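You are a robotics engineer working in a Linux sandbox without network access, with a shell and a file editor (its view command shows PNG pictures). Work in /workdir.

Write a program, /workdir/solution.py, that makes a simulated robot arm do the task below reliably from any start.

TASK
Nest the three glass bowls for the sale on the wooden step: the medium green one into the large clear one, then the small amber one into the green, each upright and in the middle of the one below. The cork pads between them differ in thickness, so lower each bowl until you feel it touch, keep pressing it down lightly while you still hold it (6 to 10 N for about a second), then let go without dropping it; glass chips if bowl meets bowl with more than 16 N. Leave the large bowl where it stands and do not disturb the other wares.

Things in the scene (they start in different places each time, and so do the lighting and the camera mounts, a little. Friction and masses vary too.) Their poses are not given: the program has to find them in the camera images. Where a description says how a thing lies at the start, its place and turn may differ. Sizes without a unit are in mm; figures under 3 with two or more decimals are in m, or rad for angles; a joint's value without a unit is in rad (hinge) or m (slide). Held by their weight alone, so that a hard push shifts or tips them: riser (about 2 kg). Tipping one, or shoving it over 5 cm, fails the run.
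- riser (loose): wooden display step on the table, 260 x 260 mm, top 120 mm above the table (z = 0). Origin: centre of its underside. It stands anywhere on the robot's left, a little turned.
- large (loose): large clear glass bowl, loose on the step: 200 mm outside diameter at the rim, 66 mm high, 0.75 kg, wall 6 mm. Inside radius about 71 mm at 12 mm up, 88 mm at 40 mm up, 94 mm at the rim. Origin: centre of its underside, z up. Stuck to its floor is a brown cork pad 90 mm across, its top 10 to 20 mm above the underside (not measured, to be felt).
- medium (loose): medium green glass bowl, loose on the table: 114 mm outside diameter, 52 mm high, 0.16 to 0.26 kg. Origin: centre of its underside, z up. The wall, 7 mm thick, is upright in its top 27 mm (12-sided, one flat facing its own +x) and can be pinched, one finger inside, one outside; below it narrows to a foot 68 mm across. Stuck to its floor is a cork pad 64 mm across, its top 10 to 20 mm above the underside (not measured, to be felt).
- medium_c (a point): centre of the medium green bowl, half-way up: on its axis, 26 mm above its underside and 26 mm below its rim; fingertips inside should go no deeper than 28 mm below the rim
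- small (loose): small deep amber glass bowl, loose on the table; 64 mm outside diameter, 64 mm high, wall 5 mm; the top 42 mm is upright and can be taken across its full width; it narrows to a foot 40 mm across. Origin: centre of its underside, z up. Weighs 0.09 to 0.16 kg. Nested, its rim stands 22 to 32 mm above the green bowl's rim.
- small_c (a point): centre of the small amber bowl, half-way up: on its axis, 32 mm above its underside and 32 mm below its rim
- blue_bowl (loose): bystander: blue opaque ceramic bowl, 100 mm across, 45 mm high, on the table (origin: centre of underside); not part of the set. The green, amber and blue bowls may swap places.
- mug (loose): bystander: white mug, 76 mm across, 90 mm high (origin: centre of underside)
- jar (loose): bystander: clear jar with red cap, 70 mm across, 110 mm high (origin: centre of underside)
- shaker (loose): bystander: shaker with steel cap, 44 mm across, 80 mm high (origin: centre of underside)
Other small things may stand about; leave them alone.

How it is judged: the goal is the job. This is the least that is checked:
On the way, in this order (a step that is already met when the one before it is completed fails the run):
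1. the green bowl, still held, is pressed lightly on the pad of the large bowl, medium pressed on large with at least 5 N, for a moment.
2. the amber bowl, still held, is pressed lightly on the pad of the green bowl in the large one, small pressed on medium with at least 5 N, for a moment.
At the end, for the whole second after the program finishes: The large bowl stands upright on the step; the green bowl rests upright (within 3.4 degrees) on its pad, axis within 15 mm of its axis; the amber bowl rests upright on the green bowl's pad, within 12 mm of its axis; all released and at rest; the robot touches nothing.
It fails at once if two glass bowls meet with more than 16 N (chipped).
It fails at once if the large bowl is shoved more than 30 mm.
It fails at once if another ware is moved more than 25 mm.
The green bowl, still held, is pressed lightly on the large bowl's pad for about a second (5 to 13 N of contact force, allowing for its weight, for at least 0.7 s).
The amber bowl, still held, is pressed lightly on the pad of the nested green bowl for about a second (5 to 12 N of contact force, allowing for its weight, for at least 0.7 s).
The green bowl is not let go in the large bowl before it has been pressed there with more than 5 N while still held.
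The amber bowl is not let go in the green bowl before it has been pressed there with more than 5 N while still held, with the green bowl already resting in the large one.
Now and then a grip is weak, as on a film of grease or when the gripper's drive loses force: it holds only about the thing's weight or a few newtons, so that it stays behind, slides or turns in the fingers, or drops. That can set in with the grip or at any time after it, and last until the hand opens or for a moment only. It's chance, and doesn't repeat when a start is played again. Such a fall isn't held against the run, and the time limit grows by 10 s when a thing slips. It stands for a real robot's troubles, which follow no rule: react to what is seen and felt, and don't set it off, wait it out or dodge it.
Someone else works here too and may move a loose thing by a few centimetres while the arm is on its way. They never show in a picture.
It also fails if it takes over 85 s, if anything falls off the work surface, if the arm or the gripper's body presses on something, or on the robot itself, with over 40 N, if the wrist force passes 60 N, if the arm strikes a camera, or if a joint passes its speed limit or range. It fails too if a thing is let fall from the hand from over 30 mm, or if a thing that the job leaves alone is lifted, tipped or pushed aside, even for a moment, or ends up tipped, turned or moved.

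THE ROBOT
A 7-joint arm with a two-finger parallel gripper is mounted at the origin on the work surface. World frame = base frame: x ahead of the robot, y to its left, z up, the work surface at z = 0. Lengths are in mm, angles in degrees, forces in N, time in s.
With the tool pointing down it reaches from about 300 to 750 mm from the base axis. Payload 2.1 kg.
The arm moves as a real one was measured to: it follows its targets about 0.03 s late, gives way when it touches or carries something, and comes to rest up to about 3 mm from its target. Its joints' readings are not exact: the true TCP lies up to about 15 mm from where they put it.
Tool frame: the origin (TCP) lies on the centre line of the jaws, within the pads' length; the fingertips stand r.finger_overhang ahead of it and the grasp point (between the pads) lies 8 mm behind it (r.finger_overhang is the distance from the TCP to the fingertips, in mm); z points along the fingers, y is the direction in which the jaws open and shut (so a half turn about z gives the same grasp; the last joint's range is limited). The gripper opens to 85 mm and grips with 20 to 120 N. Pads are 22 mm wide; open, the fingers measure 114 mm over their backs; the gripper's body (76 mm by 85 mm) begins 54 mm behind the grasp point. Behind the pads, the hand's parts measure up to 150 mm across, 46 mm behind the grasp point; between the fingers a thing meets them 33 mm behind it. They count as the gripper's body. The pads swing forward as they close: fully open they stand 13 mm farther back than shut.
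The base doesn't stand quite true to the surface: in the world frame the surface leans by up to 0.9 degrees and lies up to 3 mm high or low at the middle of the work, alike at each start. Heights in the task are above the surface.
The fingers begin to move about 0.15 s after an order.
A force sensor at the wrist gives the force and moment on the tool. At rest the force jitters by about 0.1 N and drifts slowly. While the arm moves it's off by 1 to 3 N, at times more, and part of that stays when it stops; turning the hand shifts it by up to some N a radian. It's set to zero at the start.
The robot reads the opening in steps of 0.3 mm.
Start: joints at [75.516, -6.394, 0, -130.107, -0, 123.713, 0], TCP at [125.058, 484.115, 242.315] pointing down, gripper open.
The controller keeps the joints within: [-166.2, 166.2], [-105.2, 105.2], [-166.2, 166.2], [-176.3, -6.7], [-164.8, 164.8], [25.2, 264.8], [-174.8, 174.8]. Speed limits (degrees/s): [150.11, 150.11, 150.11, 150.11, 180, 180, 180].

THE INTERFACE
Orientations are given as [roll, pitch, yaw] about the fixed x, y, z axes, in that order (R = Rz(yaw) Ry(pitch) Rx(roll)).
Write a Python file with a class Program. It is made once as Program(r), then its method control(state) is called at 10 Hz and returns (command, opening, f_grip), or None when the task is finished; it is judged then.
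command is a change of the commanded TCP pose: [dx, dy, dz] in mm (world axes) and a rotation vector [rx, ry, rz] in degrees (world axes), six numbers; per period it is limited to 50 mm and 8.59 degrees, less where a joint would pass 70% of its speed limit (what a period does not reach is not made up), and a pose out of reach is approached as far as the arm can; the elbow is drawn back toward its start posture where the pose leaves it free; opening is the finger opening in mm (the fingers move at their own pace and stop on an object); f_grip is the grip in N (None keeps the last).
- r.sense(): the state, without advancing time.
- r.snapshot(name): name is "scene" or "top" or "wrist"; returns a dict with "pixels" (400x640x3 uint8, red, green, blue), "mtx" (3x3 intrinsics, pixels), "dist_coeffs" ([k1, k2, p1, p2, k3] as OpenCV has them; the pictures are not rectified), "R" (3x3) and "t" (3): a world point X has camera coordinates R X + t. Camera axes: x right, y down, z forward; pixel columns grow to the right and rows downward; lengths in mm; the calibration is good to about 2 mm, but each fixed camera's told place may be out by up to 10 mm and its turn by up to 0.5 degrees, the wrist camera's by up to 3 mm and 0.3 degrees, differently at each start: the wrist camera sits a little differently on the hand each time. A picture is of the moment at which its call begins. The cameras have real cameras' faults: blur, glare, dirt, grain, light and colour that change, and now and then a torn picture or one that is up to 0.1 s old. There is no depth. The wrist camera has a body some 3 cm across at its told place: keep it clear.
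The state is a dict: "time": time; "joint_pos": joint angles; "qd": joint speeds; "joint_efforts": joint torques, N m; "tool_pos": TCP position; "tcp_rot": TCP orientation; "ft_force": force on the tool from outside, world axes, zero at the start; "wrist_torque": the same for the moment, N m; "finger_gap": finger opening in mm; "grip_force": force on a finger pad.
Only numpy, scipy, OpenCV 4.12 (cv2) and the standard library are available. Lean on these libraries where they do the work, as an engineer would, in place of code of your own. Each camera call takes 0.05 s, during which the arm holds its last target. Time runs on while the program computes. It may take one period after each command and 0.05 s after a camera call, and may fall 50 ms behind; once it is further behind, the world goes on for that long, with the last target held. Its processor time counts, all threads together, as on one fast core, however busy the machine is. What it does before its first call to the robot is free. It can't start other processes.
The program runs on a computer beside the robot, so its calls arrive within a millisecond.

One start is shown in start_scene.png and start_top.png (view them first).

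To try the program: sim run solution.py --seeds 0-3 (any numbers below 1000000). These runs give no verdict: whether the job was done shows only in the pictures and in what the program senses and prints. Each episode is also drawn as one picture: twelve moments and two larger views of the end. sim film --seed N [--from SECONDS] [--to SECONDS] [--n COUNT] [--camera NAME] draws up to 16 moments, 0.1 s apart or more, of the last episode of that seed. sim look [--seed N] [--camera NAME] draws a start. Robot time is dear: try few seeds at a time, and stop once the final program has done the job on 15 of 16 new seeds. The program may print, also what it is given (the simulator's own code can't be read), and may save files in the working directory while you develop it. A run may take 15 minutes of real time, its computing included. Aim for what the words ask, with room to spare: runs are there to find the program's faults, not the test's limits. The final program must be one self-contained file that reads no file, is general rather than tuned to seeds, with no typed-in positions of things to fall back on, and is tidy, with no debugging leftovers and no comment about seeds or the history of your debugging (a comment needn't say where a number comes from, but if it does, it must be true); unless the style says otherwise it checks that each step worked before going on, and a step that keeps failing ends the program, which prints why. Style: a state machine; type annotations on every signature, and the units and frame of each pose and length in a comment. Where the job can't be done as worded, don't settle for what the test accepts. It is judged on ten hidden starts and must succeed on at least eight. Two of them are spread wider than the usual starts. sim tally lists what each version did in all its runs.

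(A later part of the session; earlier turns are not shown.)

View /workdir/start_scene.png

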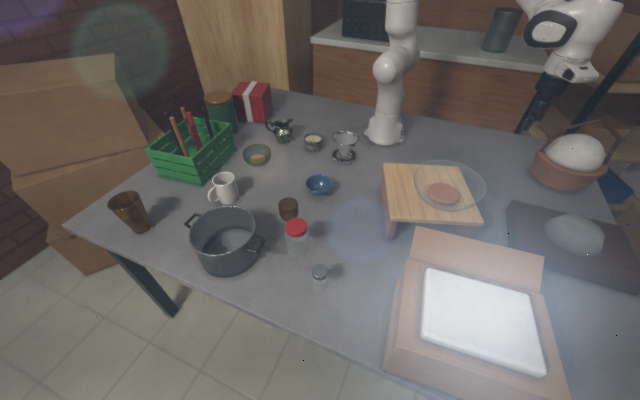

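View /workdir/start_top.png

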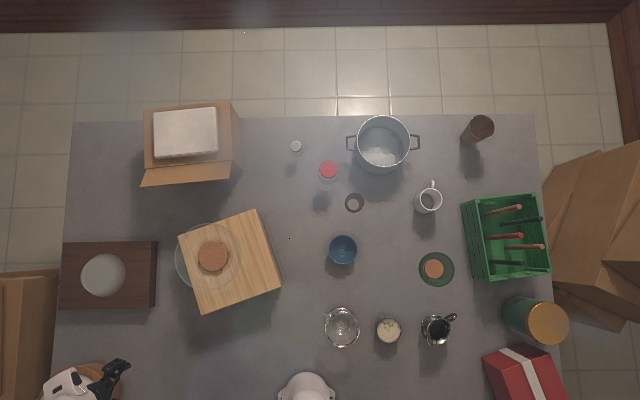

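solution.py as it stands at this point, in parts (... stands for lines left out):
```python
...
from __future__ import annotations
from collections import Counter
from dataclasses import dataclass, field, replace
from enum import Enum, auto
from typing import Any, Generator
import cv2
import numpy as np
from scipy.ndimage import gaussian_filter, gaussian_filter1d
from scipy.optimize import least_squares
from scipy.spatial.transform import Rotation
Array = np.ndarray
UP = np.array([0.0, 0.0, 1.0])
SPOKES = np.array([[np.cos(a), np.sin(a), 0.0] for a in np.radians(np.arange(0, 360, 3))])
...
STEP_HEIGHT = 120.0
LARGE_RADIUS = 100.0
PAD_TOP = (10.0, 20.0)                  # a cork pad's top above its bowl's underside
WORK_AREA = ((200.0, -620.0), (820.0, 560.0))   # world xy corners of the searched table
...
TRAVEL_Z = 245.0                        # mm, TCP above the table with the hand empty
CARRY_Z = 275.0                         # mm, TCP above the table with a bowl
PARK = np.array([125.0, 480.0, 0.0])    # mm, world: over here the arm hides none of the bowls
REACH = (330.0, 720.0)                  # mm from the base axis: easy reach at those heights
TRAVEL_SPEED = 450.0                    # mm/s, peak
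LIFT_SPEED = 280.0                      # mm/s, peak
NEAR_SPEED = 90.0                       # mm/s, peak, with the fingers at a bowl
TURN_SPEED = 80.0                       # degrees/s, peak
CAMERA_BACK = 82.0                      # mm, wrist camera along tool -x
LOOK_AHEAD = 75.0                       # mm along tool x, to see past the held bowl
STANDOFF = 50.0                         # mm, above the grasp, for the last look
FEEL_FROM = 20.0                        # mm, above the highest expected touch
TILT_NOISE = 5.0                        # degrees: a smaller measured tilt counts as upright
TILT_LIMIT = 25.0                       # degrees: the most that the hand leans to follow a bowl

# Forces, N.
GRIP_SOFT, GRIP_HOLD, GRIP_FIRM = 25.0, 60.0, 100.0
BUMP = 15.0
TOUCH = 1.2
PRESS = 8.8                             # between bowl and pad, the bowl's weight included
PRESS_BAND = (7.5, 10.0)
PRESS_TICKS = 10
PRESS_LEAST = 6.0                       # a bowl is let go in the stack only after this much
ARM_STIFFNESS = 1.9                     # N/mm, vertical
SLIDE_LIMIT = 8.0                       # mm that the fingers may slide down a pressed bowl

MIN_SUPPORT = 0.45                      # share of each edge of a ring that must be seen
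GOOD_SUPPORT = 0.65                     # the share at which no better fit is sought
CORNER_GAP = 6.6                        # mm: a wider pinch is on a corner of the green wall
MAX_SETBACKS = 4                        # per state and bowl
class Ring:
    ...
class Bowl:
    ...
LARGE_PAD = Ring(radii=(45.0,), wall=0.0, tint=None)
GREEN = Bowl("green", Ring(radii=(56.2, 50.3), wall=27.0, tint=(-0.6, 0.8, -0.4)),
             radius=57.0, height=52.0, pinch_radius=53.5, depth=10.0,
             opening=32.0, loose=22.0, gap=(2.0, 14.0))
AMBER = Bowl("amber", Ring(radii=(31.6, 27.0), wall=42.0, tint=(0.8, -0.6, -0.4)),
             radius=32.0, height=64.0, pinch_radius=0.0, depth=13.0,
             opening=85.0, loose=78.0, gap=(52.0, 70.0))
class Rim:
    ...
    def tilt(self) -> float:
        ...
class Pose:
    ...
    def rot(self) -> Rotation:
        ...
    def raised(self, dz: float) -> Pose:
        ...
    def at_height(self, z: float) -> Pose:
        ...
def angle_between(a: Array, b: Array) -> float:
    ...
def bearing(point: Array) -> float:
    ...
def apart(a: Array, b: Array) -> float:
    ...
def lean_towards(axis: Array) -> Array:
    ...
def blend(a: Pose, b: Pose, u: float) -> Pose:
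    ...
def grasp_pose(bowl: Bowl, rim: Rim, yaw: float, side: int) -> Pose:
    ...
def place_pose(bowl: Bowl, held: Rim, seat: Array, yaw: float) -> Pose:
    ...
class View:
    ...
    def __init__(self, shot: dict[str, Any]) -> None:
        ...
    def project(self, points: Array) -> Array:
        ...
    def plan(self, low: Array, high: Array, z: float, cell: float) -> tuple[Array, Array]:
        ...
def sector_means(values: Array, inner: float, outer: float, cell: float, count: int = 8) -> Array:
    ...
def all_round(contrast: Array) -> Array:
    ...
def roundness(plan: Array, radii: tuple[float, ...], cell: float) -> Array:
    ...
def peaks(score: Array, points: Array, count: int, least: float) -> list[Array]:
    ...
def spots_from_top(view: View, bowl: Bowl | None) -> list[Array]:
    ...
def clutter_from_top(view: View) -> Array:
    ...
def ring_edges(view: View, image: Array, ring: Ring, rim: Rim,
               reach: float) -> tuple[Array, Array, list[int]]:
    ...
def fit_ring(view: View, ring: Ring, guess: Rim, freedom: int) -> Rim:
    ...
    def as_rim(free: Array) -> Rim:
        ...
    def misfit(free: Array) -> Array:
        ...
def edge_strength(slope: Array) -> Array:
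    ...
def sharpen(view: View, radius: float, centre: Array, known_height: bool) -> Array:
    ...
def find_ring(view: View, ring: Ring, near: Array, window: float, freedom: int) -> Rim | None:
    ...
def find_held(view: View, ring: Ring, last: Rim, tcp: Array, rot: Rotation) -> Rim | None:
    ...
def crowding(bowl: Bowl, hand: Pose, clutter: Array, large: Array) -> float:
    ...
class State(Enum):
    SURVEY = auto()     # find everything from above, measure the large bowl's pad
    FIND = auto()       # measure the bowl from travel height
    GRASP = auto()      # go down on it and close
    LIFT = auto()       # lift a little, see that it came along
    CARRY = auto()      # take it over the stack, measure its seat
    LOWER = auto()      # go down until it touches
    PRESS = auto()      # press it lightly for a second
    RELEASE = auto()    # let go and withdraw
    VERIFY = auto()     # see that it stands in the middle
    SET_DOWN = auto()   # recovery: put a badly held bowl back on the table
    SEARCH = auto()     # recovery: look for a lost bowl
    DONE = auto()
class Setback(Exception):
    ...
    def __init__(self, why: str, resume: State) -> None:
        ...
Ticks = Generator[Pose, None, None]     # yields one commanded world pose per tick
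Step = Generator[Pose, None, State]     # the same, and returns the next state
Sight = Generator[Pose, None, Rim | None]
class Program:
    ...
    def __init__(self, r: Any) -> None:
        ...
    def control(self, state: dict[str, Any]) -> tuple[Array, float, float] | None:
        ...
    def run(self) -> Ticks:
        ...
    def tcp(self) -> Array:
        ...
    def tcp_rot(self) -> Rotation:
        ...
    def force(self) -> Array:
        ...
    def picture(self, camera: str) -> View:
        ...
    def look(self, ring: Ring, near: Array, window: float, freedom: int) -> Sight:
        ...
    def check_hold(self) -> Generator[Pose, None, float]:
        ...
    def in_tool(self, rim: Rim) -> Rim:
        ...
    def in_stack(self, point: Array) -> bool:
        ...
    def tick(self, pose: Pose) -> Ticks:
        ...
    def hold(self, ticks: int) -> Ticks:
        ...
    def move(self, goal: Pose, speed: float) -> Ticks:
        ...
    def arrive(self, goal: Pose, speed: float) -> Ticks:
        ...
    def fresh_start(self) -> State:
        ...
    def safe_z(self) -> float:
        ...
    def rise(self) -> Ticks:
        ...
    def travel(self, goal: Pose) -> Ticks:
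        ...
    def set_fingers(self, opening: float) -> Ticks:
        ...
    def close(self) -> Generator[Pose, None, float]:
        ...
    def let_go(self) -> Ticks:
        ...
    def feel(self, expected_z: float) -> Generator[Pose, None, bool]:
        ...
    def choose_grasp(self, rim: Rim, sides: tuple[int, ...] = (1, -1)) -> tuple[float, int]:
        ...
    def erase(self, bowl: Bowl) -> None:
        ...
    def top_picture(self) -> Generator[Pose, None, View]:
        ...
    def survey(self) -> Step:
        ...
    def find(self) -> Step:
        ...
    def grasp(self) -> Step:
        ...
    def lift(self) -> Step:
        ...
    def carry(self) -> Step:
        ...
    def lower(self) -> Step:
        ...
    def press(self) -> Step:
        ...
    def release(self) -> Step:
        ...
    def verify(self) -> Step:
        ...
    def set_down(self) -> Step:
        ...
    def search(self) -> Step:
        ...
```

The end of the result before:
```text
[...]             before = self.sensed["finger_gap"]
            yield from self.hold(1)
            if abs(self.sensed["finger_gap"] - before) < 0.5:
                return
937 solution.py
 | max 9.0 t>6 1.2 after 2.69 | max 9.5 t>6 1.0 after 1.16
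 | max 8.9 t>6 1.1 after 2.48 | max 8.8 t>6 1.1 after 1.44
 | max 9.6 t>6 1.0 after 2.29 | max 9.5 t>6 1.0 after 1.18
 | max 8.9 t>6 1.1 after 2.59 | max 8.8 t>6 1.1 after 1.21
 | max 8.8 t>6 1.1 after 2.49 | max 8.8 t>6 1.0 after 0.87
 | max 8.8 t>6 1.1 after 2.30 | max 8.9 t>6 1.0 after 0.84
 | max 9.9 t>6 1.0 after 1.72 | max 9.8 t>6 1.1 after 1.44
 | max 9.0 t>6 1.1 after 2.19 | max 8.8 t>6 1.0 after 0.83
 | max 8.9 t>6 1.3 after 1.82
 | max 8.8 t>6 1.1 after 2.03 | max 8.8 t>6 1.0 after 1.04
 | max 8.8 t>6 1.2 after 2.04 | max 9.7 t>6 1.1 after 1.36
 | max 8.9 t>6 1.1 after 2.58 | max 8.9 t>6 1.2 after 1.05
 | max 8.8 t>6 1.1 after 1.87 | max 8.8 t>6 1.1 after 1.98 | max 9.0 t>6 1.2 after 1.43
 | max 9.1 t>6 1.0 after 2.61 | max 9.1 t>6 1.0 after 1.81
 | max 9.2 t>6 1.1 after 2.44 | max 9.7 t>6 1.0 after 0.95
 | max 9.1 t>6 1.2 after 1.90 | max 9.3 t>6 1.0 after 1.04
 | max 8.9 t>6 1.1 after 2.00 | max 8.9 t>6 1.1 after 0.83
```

```bash
cd /workdir; sed -i 's/^PRESS_TICKS = 10/PRESS_TICKS = 11/' solution.py; sim run solution.py --seeds 5000-5003 | sed 's/(forces smoothed[^)]*)//'; sim run solution.py --seeds 5004-5007 | sed 's/(forces smoothed[^)]*)//'
```

```text
seed 5000: ran (39.93 s, 0.23 s of it while the program computed)
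  peaks : {'wrist_N': 7.86, 'joint_speed': 0.41}; upsets: ['medium was moved 32 mm at 3.3 s']
  printed:
    18.9 s: pressed the green bowl with 9.6 N
    20.7 s: the green bowl is nested, 0.8 mm off centre, tilted 1.7 degrees
    36.8 s: pressed the amber bowl with 9.0 N
    38.6 s: the amber bowl is nested, 1.0 mm off centre, tilted 1.9 degrees
    Both bowls are nested.
seed 5001: ran (39.18 s, 0.58 s of it while the program computed)
  peaks : {'wrist_N': 7.59, 'joint_speed': 0.42}
  printed:
    17.9 s: pressed the green bowl with 9.2 N
    19.7 s: the green bowl is nested, 0.2 mm off centre, tilted 1.5 degrees
    35.5 s: pressed the amber bowl with 9.1 N
    37.9 s: the amber bowl is nested, 1.4 mm off centre, tilted 0.4 degrees
    Both bowls are nested.
seed 5002: ran (39.73 s, 0.42 s of it while the program computed)
  peaks : {'wrist_N': 7.89, 'joint_speed': 0.38}; upsets: ['medium was moved 31 mm at 3.9 s']
  printed:
    19.8 s: pressed the green bowl with 8.9 N
    21.6 s: the green bowl is nested, 1.5 mm off centre, tilted 1.7 degrees
    36.6 s: pressed the amber bowl with 8.8 N
    38.4 s: the amber bowl is nested, 0.6 mm off centre, tilted 2.5 degrees
    Both bowls are nested.
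seed 5003: ran (36.13 s, 0.23 s of it while the program computed)
  peaks : {'wrist_N': 7.7, 'joint_speed': 0.37}; upsets: ['medium was moved 25 mm at 4.3 s']
  printed:
    16.8 s: pressed the green bowl with 8.8 N
    18.6 s: the green bowl is nested, 1.1 mm off centre, tilted 1.7 degrees
    33.0 s: pressed the amber bowl with 8.9 N
    34.8 s: the amber bowl is nested, 0.6 mm off centre, tilted 2.1 degrees
    Both bowls are nested.
seed 5000 drawn, picture: /workdir/pics/film_31_5000.png
seed 5001 drawn, picture: /workdir/pics/film_31_5001.png
seed 5002 drawn, picture: /workdir/pics/film_31_5002.png
seed 5003 drawn, picture: /workdir/pics/film_31_5003.png
4 run
seed 5004: ran (38.45 s, 0.25 s of it while the program computed)
  peaks : {'wrist_N': 7.57, 'joint_speed': 0.39}
  printed:
    19.1 s: pressed the green bowl with 9.1 N
    20.9 s: the green bowl is nested, 1.4 mm off centre, tilted 1.6 degrees
    35.3 s: pressed the amber bowl with 9.0 N
    37.1 s: the amber bowl is nested, 1.5 mm off centre, tilted 2.1 degrees
    Both bowls are nested.
seed 5005: ran (41.98 s, 0.33 s of it while the program computed)
  peaks : {'wrist_N': 8.15, 'joint_speed': 0.41}
  printed:
    20.7 s: pressed the green bowl with 9.4 N
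    22.5 s: the green bowl is nested, 0.7 mm off centre, tilted 1.5 degrees
    38.8 s: pressed the amber bowl with 9.3 N
    40.6 s: the amber bowl is nested, 1.3 mm off centre, tilted 2.0 degrees
    Both bowls are nested.
seed 5006: ran (38.88 s, 0.23 s of it while the program computed)
  peaks : {'wrist_N': 8.66, 'joint_speed': 0.43}
  printed:
    16.9 s: pressed the green bowl with 9.5 N
    18.7 s: the green bowl is nested, 0.8 mm off centre, tilted 1.6 degrees
    35.7 s: pressed the amber bowl with 9.0 N
    37.5 s: the amber bowl is nested, 1.3 mm off centre, tilted 2.1 degrees
    Both bowls are nested.
seed 5007: ran (40.17 s, 0.27 s of it while the program computed)
  peaks : {'wrist_N': 8.97, 'joint_speed': 0.41}
  printed:
    18.6 s: pressed the green bowl with 9.2 N
    20.8 s: the green bowl is nested, 1.2 mm off centre, tilted 1.9 degrees
    37.0 s: pressed the amber bowl with 9.3 N
    38.8 s: the amber bowl is nested, 2.0 mm off centre, tilted 1.9 degrees
    Both bowls are nested.
seed 5004 drawn, picture: /workdir/pics/film_35_5004.png
seed 5005 drawn, picture: /workdir/pics/film_35_5005.png
seed 5006 drawn, picture: /workdir/pics/film_35_5006.png
seed 5007 drawn, picture: /workdir/pics/film_35_5007.png
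4 run
```

```bash
cd /workdir; sim run solution.py --seeds 5008-5011 | sed 's/(forces smoothed[^)]*)//' | grep -v drawn; sim run solution.py --seeds 5012-5015 | sed 's/(forces smoothed[^)]*)//' | grep -v drawn
python3 - <<'E'
import cv2,glob,numpy as np
ims=[cv2.resize(cv2.imread(glob.glob(f'pics/film_*_{s}.png')[-1])[675:],None,fx=.55,fy=.55,interpolation=cv2.INTER_AREA) for s in range(5000,5016)]
ims+=[ims[0]*0]*2
cv2.imwrite('m.png',np.vstack([np.hstack(ims[k:k+3]) for k in range(0,18,3)]))
E
```

View /workdir/m.png

```text
seed 5008: ran (54.26 s, 0.16 s of it while the program computed)
  peaks : {'wrist_N': 7.94, 'joint_speed': 0.6}
  printed:
    17.4 s: pressed the green bowl with 9.2 N
    19.2 s: the green bowl is nested, 0.7 mm off centre, tilted 1.6 degrees
    32.7 s, PRESS, amber: the grip gives way under the press
    51.1 s: pressed the amber bowl with 8.9 N
    52.9 s: the amber bowl is nested, 2.8 mm off centre, tilted 1.3 degrees
    Both bowls are nested.
seed 5009: ran (35.23 s, 0.23 s of it while the program computed)
  peaks : {'wrist_N': 7.8, 'joint_speed': 0.65}; upsets: ['medium was moved 29 mm at 3.4 s']
  printed:
    16.6 s: pressed the green bowl with 8.8 N
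    18.4 s: the green bowl is nested, 0.5 mm off centre, tilted 1.5 degrees
    32.1 s: pressed the amber bowl with 8.7 N
    33.9 s: the amber bowl is nested, 2.0 mm off centre, tilted 2.1 degrees
    Both bowls are nested.
seed 5010: ran (40.0 s, 0.25 s of it while the program computed)
  peaks : {'wrist_N': 8.89, 'joint_speed': 0.41}; upsets: ['medium was moved 34 mm at 3.5 s']
  printed:
    18.9 s: pressed the green bowl with 9.6 N
    20.7 s: the green bowl is nested, 0.7 mm off centre, tilted 1.7 degrees
    36.9 s: pressed the amber bowl with 9.4 N
    38.6 s: the amber bowl is nested, 1.4 mm off centre, tilted 1.8 degrees
    Both bowls are nested.
seed 5011: ran (37.67 s, 0.67 s of it while the program computed)
  peaks : {'wrist_N': 8.59, 'joint_speed': 0.42}
  printed:
    16.4 s: pressed the green bowl with 9.2 N
    18.2 s: the green bowl is nested, 0.3 mm off centre, tilted 1.5 degrees
    33.9 s: pressed the amber bowl with 9.1 N
    36.4 s: the amber bowl is nested, 2.6 mm off centre, tilted 0.7 degrees
    Both bowls are nested.
4 run
seed 5012: ran (37.37 s, 0.32 s of it while the program computed)
  peaks : {'wrist_N': 9.06, 'joint_speed': 0.45}
  printed:
    16.8 s: pressed the green bowl with 9.2 N
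    18.6 s: the green bowl is nested, 0.3 mm off centre, tilted 1.9 degrees
    34.2 s: pressed the amber bowl with 9.1 N
    36.0 s: the amber bowl is nested, 1.3 mm off centre, tilted 2.0 degrees
    Both bowls are nested.
seed 5013: ran (37.5 s, 0.4 s of it while the program computed)
  peaks : {'wrist_N': 7.97, 'joint_speed': 0.37}; upsets: ['medium was moved 25 mm at 5.5 s']
  printed:
    18.9 s: pressed the green bowl with 8.8 N
    20.7 s: the green bowl is nested, 0.6 mm off centre, tilted 1.1 degrees
    34.4 s: pressed the amber bowl with 8.7 N
    36.1 s: the amber bowl is nested, 1.3 mm off centre, tilted 2.1 degrees
    Both bowls are nested.
seed 5014: ran (40.17 s, 0.57 s of it while the program computed)
  peaks : {'wrist_N': 7.84, 'joint_speed': 0.44}
  printed:
    19.2 s: pressed the green bowl with 9.0 N
    21.0 s: the green bowl is nested, 1.6 mm off centre, tilted 2.0 degrees
    36.4 s: pressed the amber bowl with 9.3 N
    38.9 s: the amber bowl is nested, 0.6 mm off centre, tilted 1.6 degrees
    Both bowls are nested.
seed 5015: ran (65.69 s, 1.14 s of it while the program computed)
  peaks : {'wrist_N': 7.38, 'joint_speed': 0.44}; upsets: ['medium was moved 31 mm at 3.7 s']
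  printed:
    10.9 s, LIFT, green: weak grip: 15 N, and the bowl shifted 2.5 mm in the fingers
    24.2 s: pressed the green bowl with 8.7 N
    26.0 s: the green bowl is nested, 1.1 mm off centre, tilted 1.7 degrees
    31.7 s, LIFT, amber: the bowl slipped out of the fingers
    41.2 s, FIND, amber: the bowl is not where it was last seen
    48.9 s, FIND, amber: the bowl is not where it was last seen
    56.6 s, FIND, amber: the bowl is not where it was last seen
    64.4 s, FIND, amber: the bowl is not where it was last seen
    Stopped: FIND keeps failing: the bowl is not where it was last seen
4 run
```

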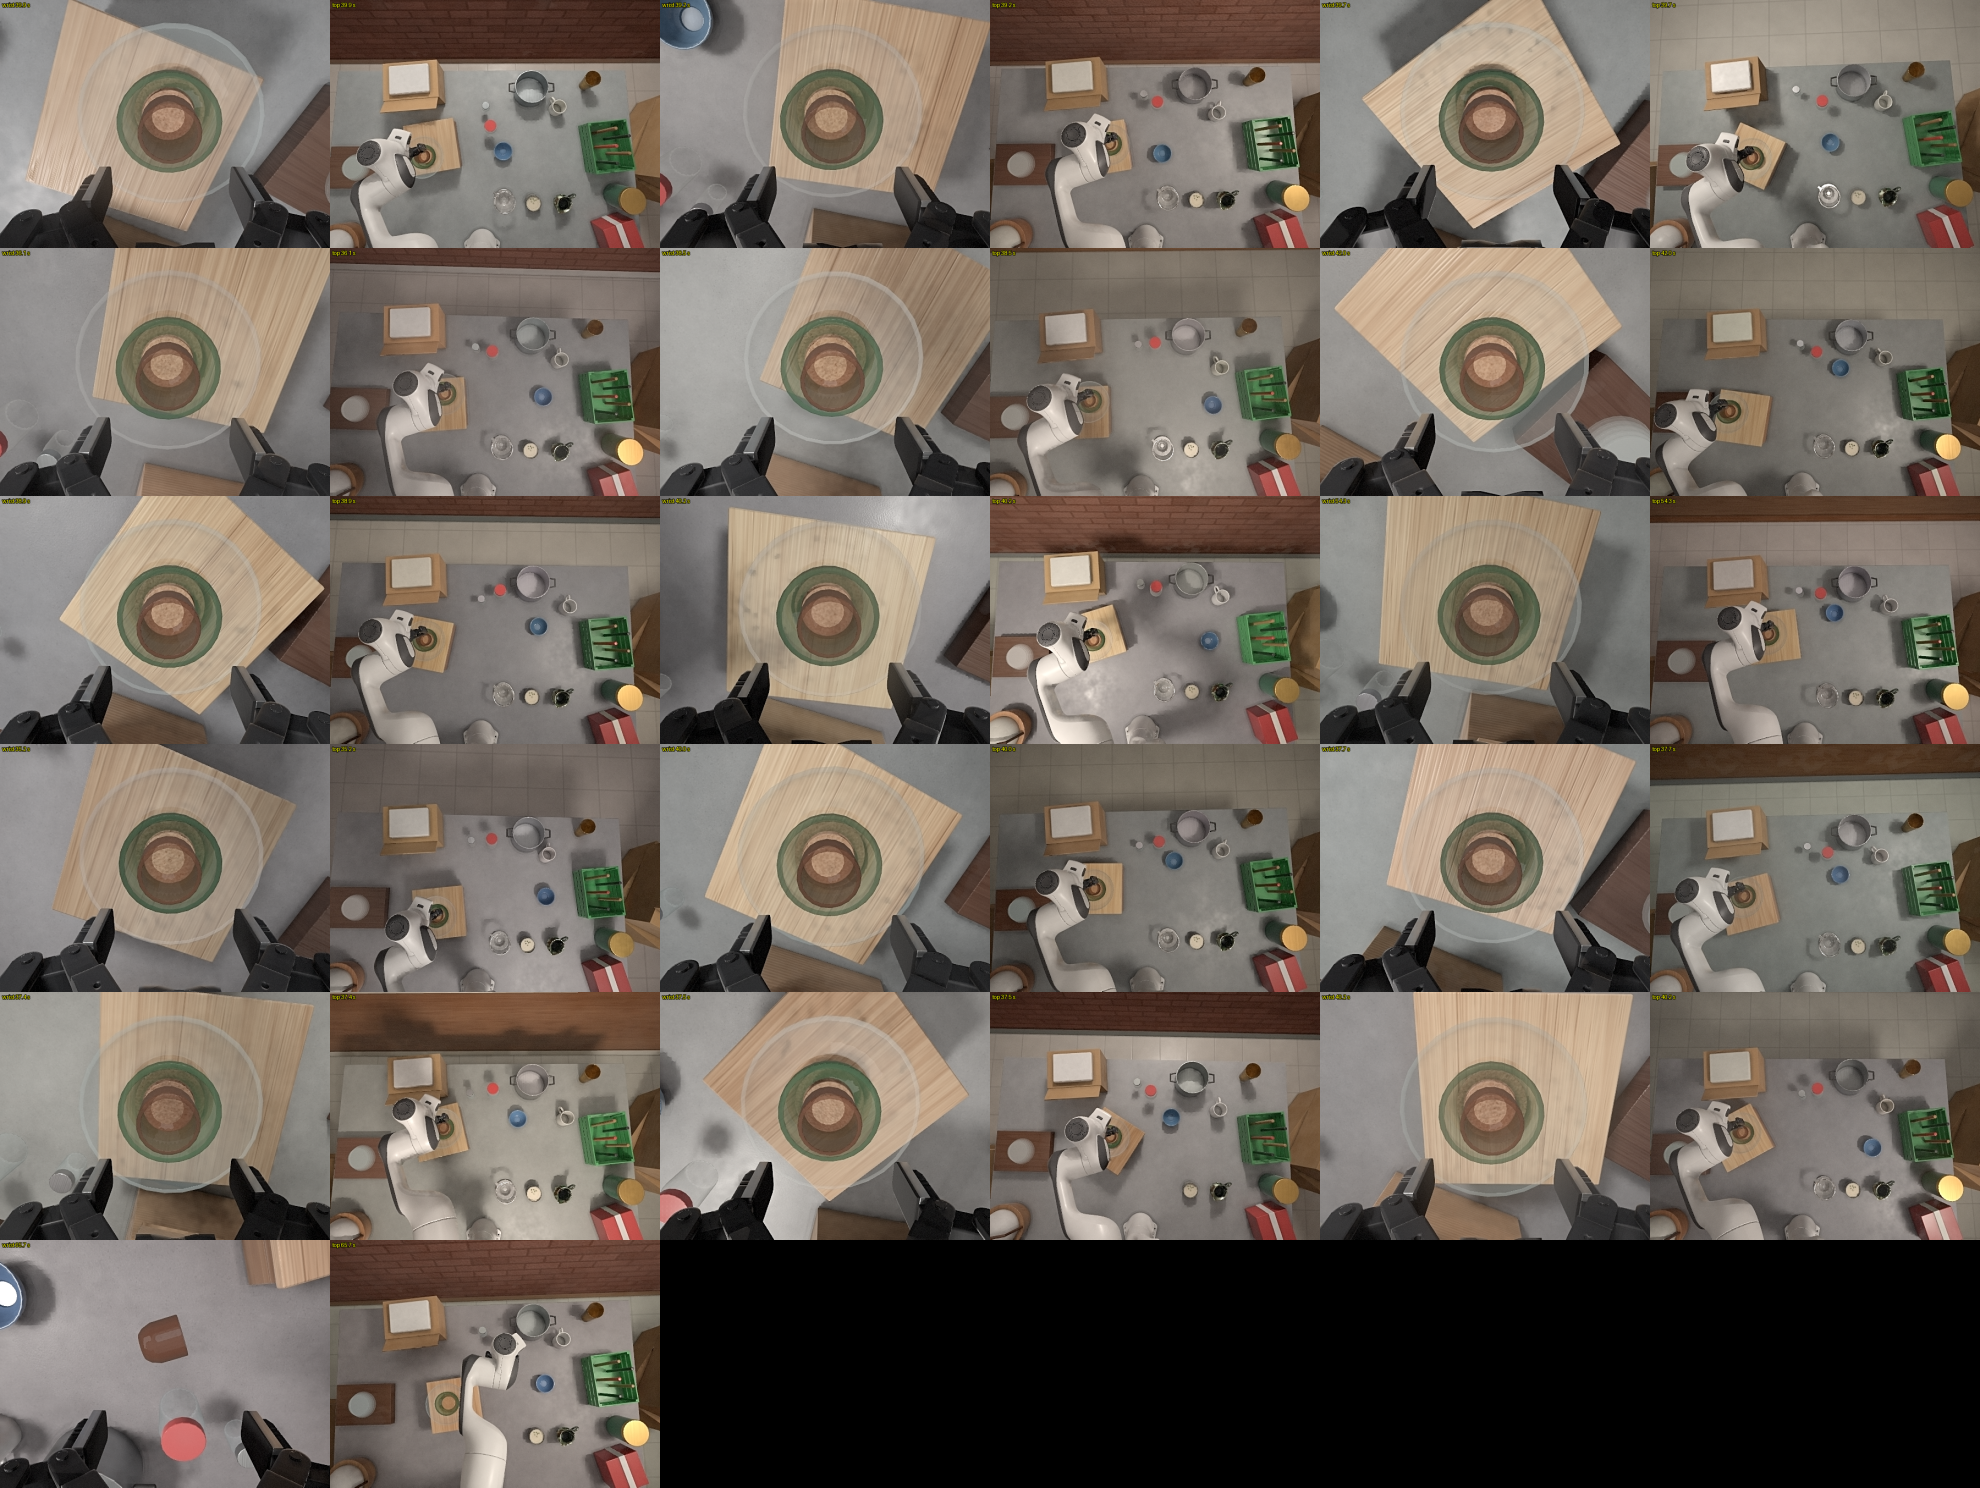

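```bash
cd /workdir; sim film --seed 5015 --from 30.4 --to 32.0 --n 16 --camera wrist; sim film --seed 5008 --from 30.5 --to 42 --n 16 --camera wrist; sim tally | tail -8
```

```text
picture: /workdir/pics/part_0_5015.png
picture: /workdir/pics/part_1_5008.png
version 8, dev.py: 1 runs, on seeds 29; peak wrist force 7 N, highest fall 165 mm, largest shift of a thing to be left alone 0 mm
version 9, dev.py: 1 runs, on seeds 30; peak wrist force 8 N, highest fall 0 mm, largest shift of a thing to be left alone 0 mm
version 10, dev.py: 1 runs, on seeds 31; peak wrist force 8 N, highest fall 7 mm, largest shift of a thing to be left alone 0 mm
version 11, dev.py: 1 runs, on seeds 32; peak wrist force 8 N, highest fall 17 mm, largest shift of a thing to be left alone 0 mm
version 12, dev.py: 1 runs, on seeds 33; peak wrist force 8 N, highest fall 0 mm, largest shift of a thing to be left alone 0 mm
version 13, dev.py: 1 runs, on seeds 47; peak wrist force 8 N, highest fall 0 mm, largest shift of a thing to be left alone 0 mm
version 14, dev.py: 3 runs, on seeds 56,69,90; peak wrist force 9 N, highest fall 0 mm, largest shift of a thing to be left alone 0 mm
version 15, solution.py as it stands: 16 runs, on seeds 5000-5015; peak wrist force 9 N, highest fall 0 mm, largest shift of a thing to be left alone 0 mm
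```

View /workdir/pics/part_0_5015.png

View /workdir/pics/part_1_5008.png

```bash
cd /workdir; sim tally; grep -n "seed\|open(\|pickle" solution.py; python3 - <<'E'
import ast
for n in ast.walk(ast.parse(open('solution.py').read())):
    if isinstance(n,ast.FunctionDef) and (n.returns is None or any(a.annotation is None and a.arg!='self' for a in n.args.args)): print('unannotated',n.name)
E
```

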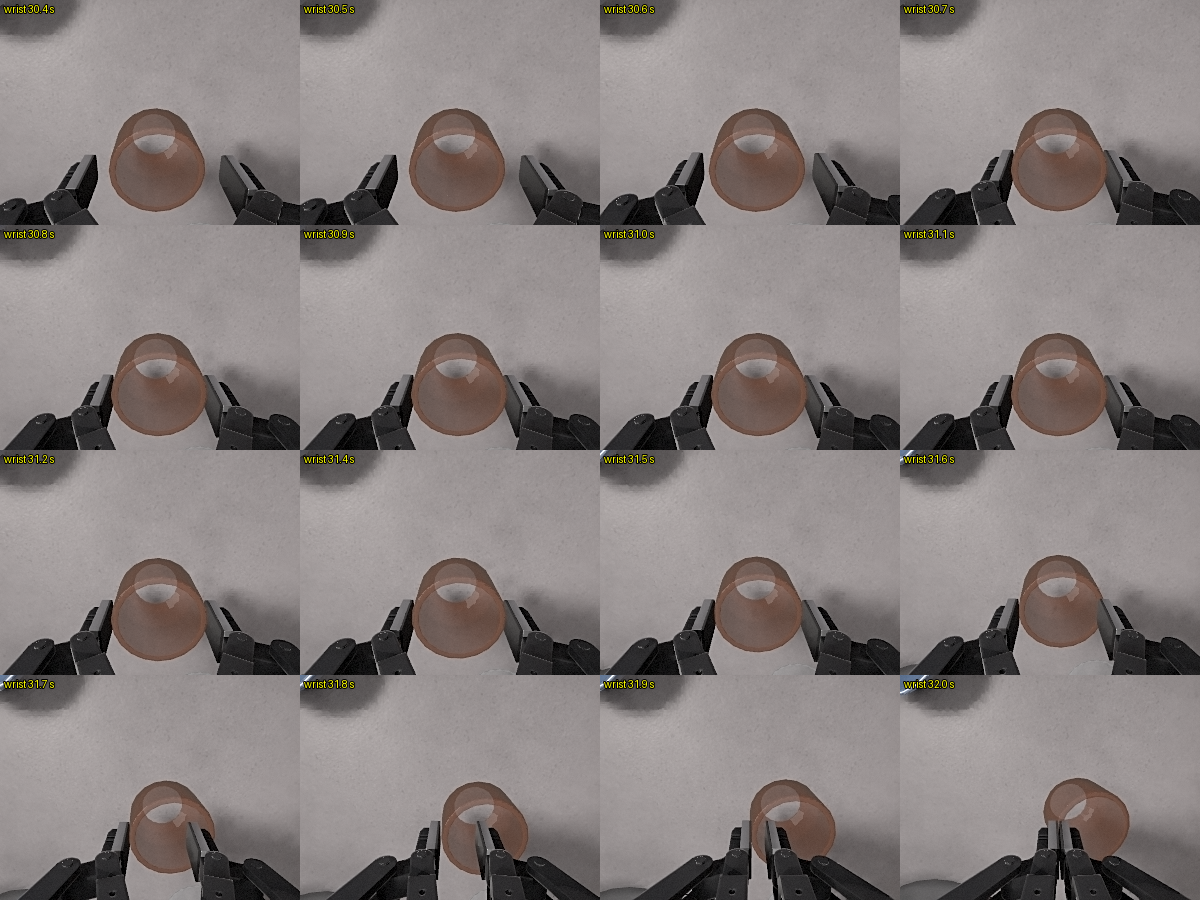

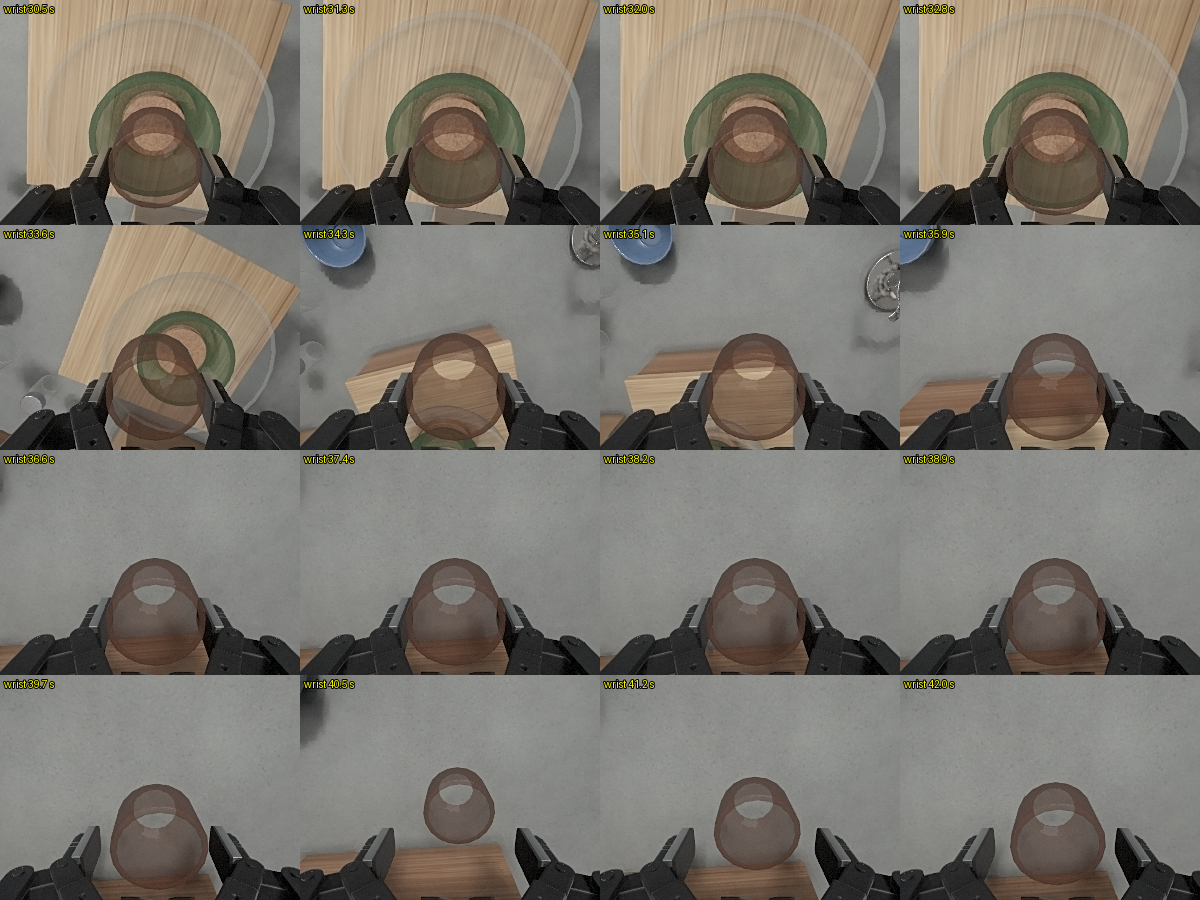

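```text
versions 1-3: 6 runs
version 4, dev.py: 4 runs, on seeds 0-3; peak wrist force 9 N, highest fall 0 mm, largest shift of a thing to be left alone 0 mm
version 5, dev.py: 6 runs, on seeds 2,21-25; peak wrist force 9 N, highest fall 0 mm, largest shift of a thing to be left alone 0 mm
version 6, dev.py: 1 runs, on seeds 27; peak wrist force 8 N, highest fall 3 mm, largest shift of a thing to be left alone 0 mm
version 7, dev.py: 1 runs, on seeds 28; peak wrist force 8 N, highest fall 71 mm, largest shift of a thing to be left alone 1 mm
version 8, dev.py: 1 runs, on seeds 29; peak wrist force 7 N, highest fall 165 mm, largest shift of a thing to be left alone 0 mm
version 9, dev.py: 1 runs, on seeds 30; peak wrist force 8 N, highest fall 0 mm, largest shift of a thing to be left alone 0 mm
version 10, dev.py: 1 runs, on seeds 31; peak wrist force 8 N, highest fall 7 mm, largest shift of a thing to be left alone 0 mm
version 11, dev.py: 1 runs, on seeds 32; peak wrist force 8 N, highest fall 17 mm, largest shift of a thing to be left alone 0 mm
version 12, dev.py: 1 runs, on seeds 33; peak wrist force 8 N, highest fall 0 mm, largest shift of a thing to be left alone 0 mm
version 13, dev.py: 1 runs, on seeds 47; peak wrist force 8 N, highest fall 0 mm, largest shift of a thing to be left alone 0 mm
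version 14, dev.py: 3 runs, on seeds 56,69,90; peak wrist force 9 N, highest fall 0 mm, largest shift of a thing to be left alone 0 mm
version 15, solution.py as it stands: 16 runs, on seeds 5000-5015; peak wrist force 9 N, highest fall 0 mm, largest shift of a thing to be left alone 0 mm
```

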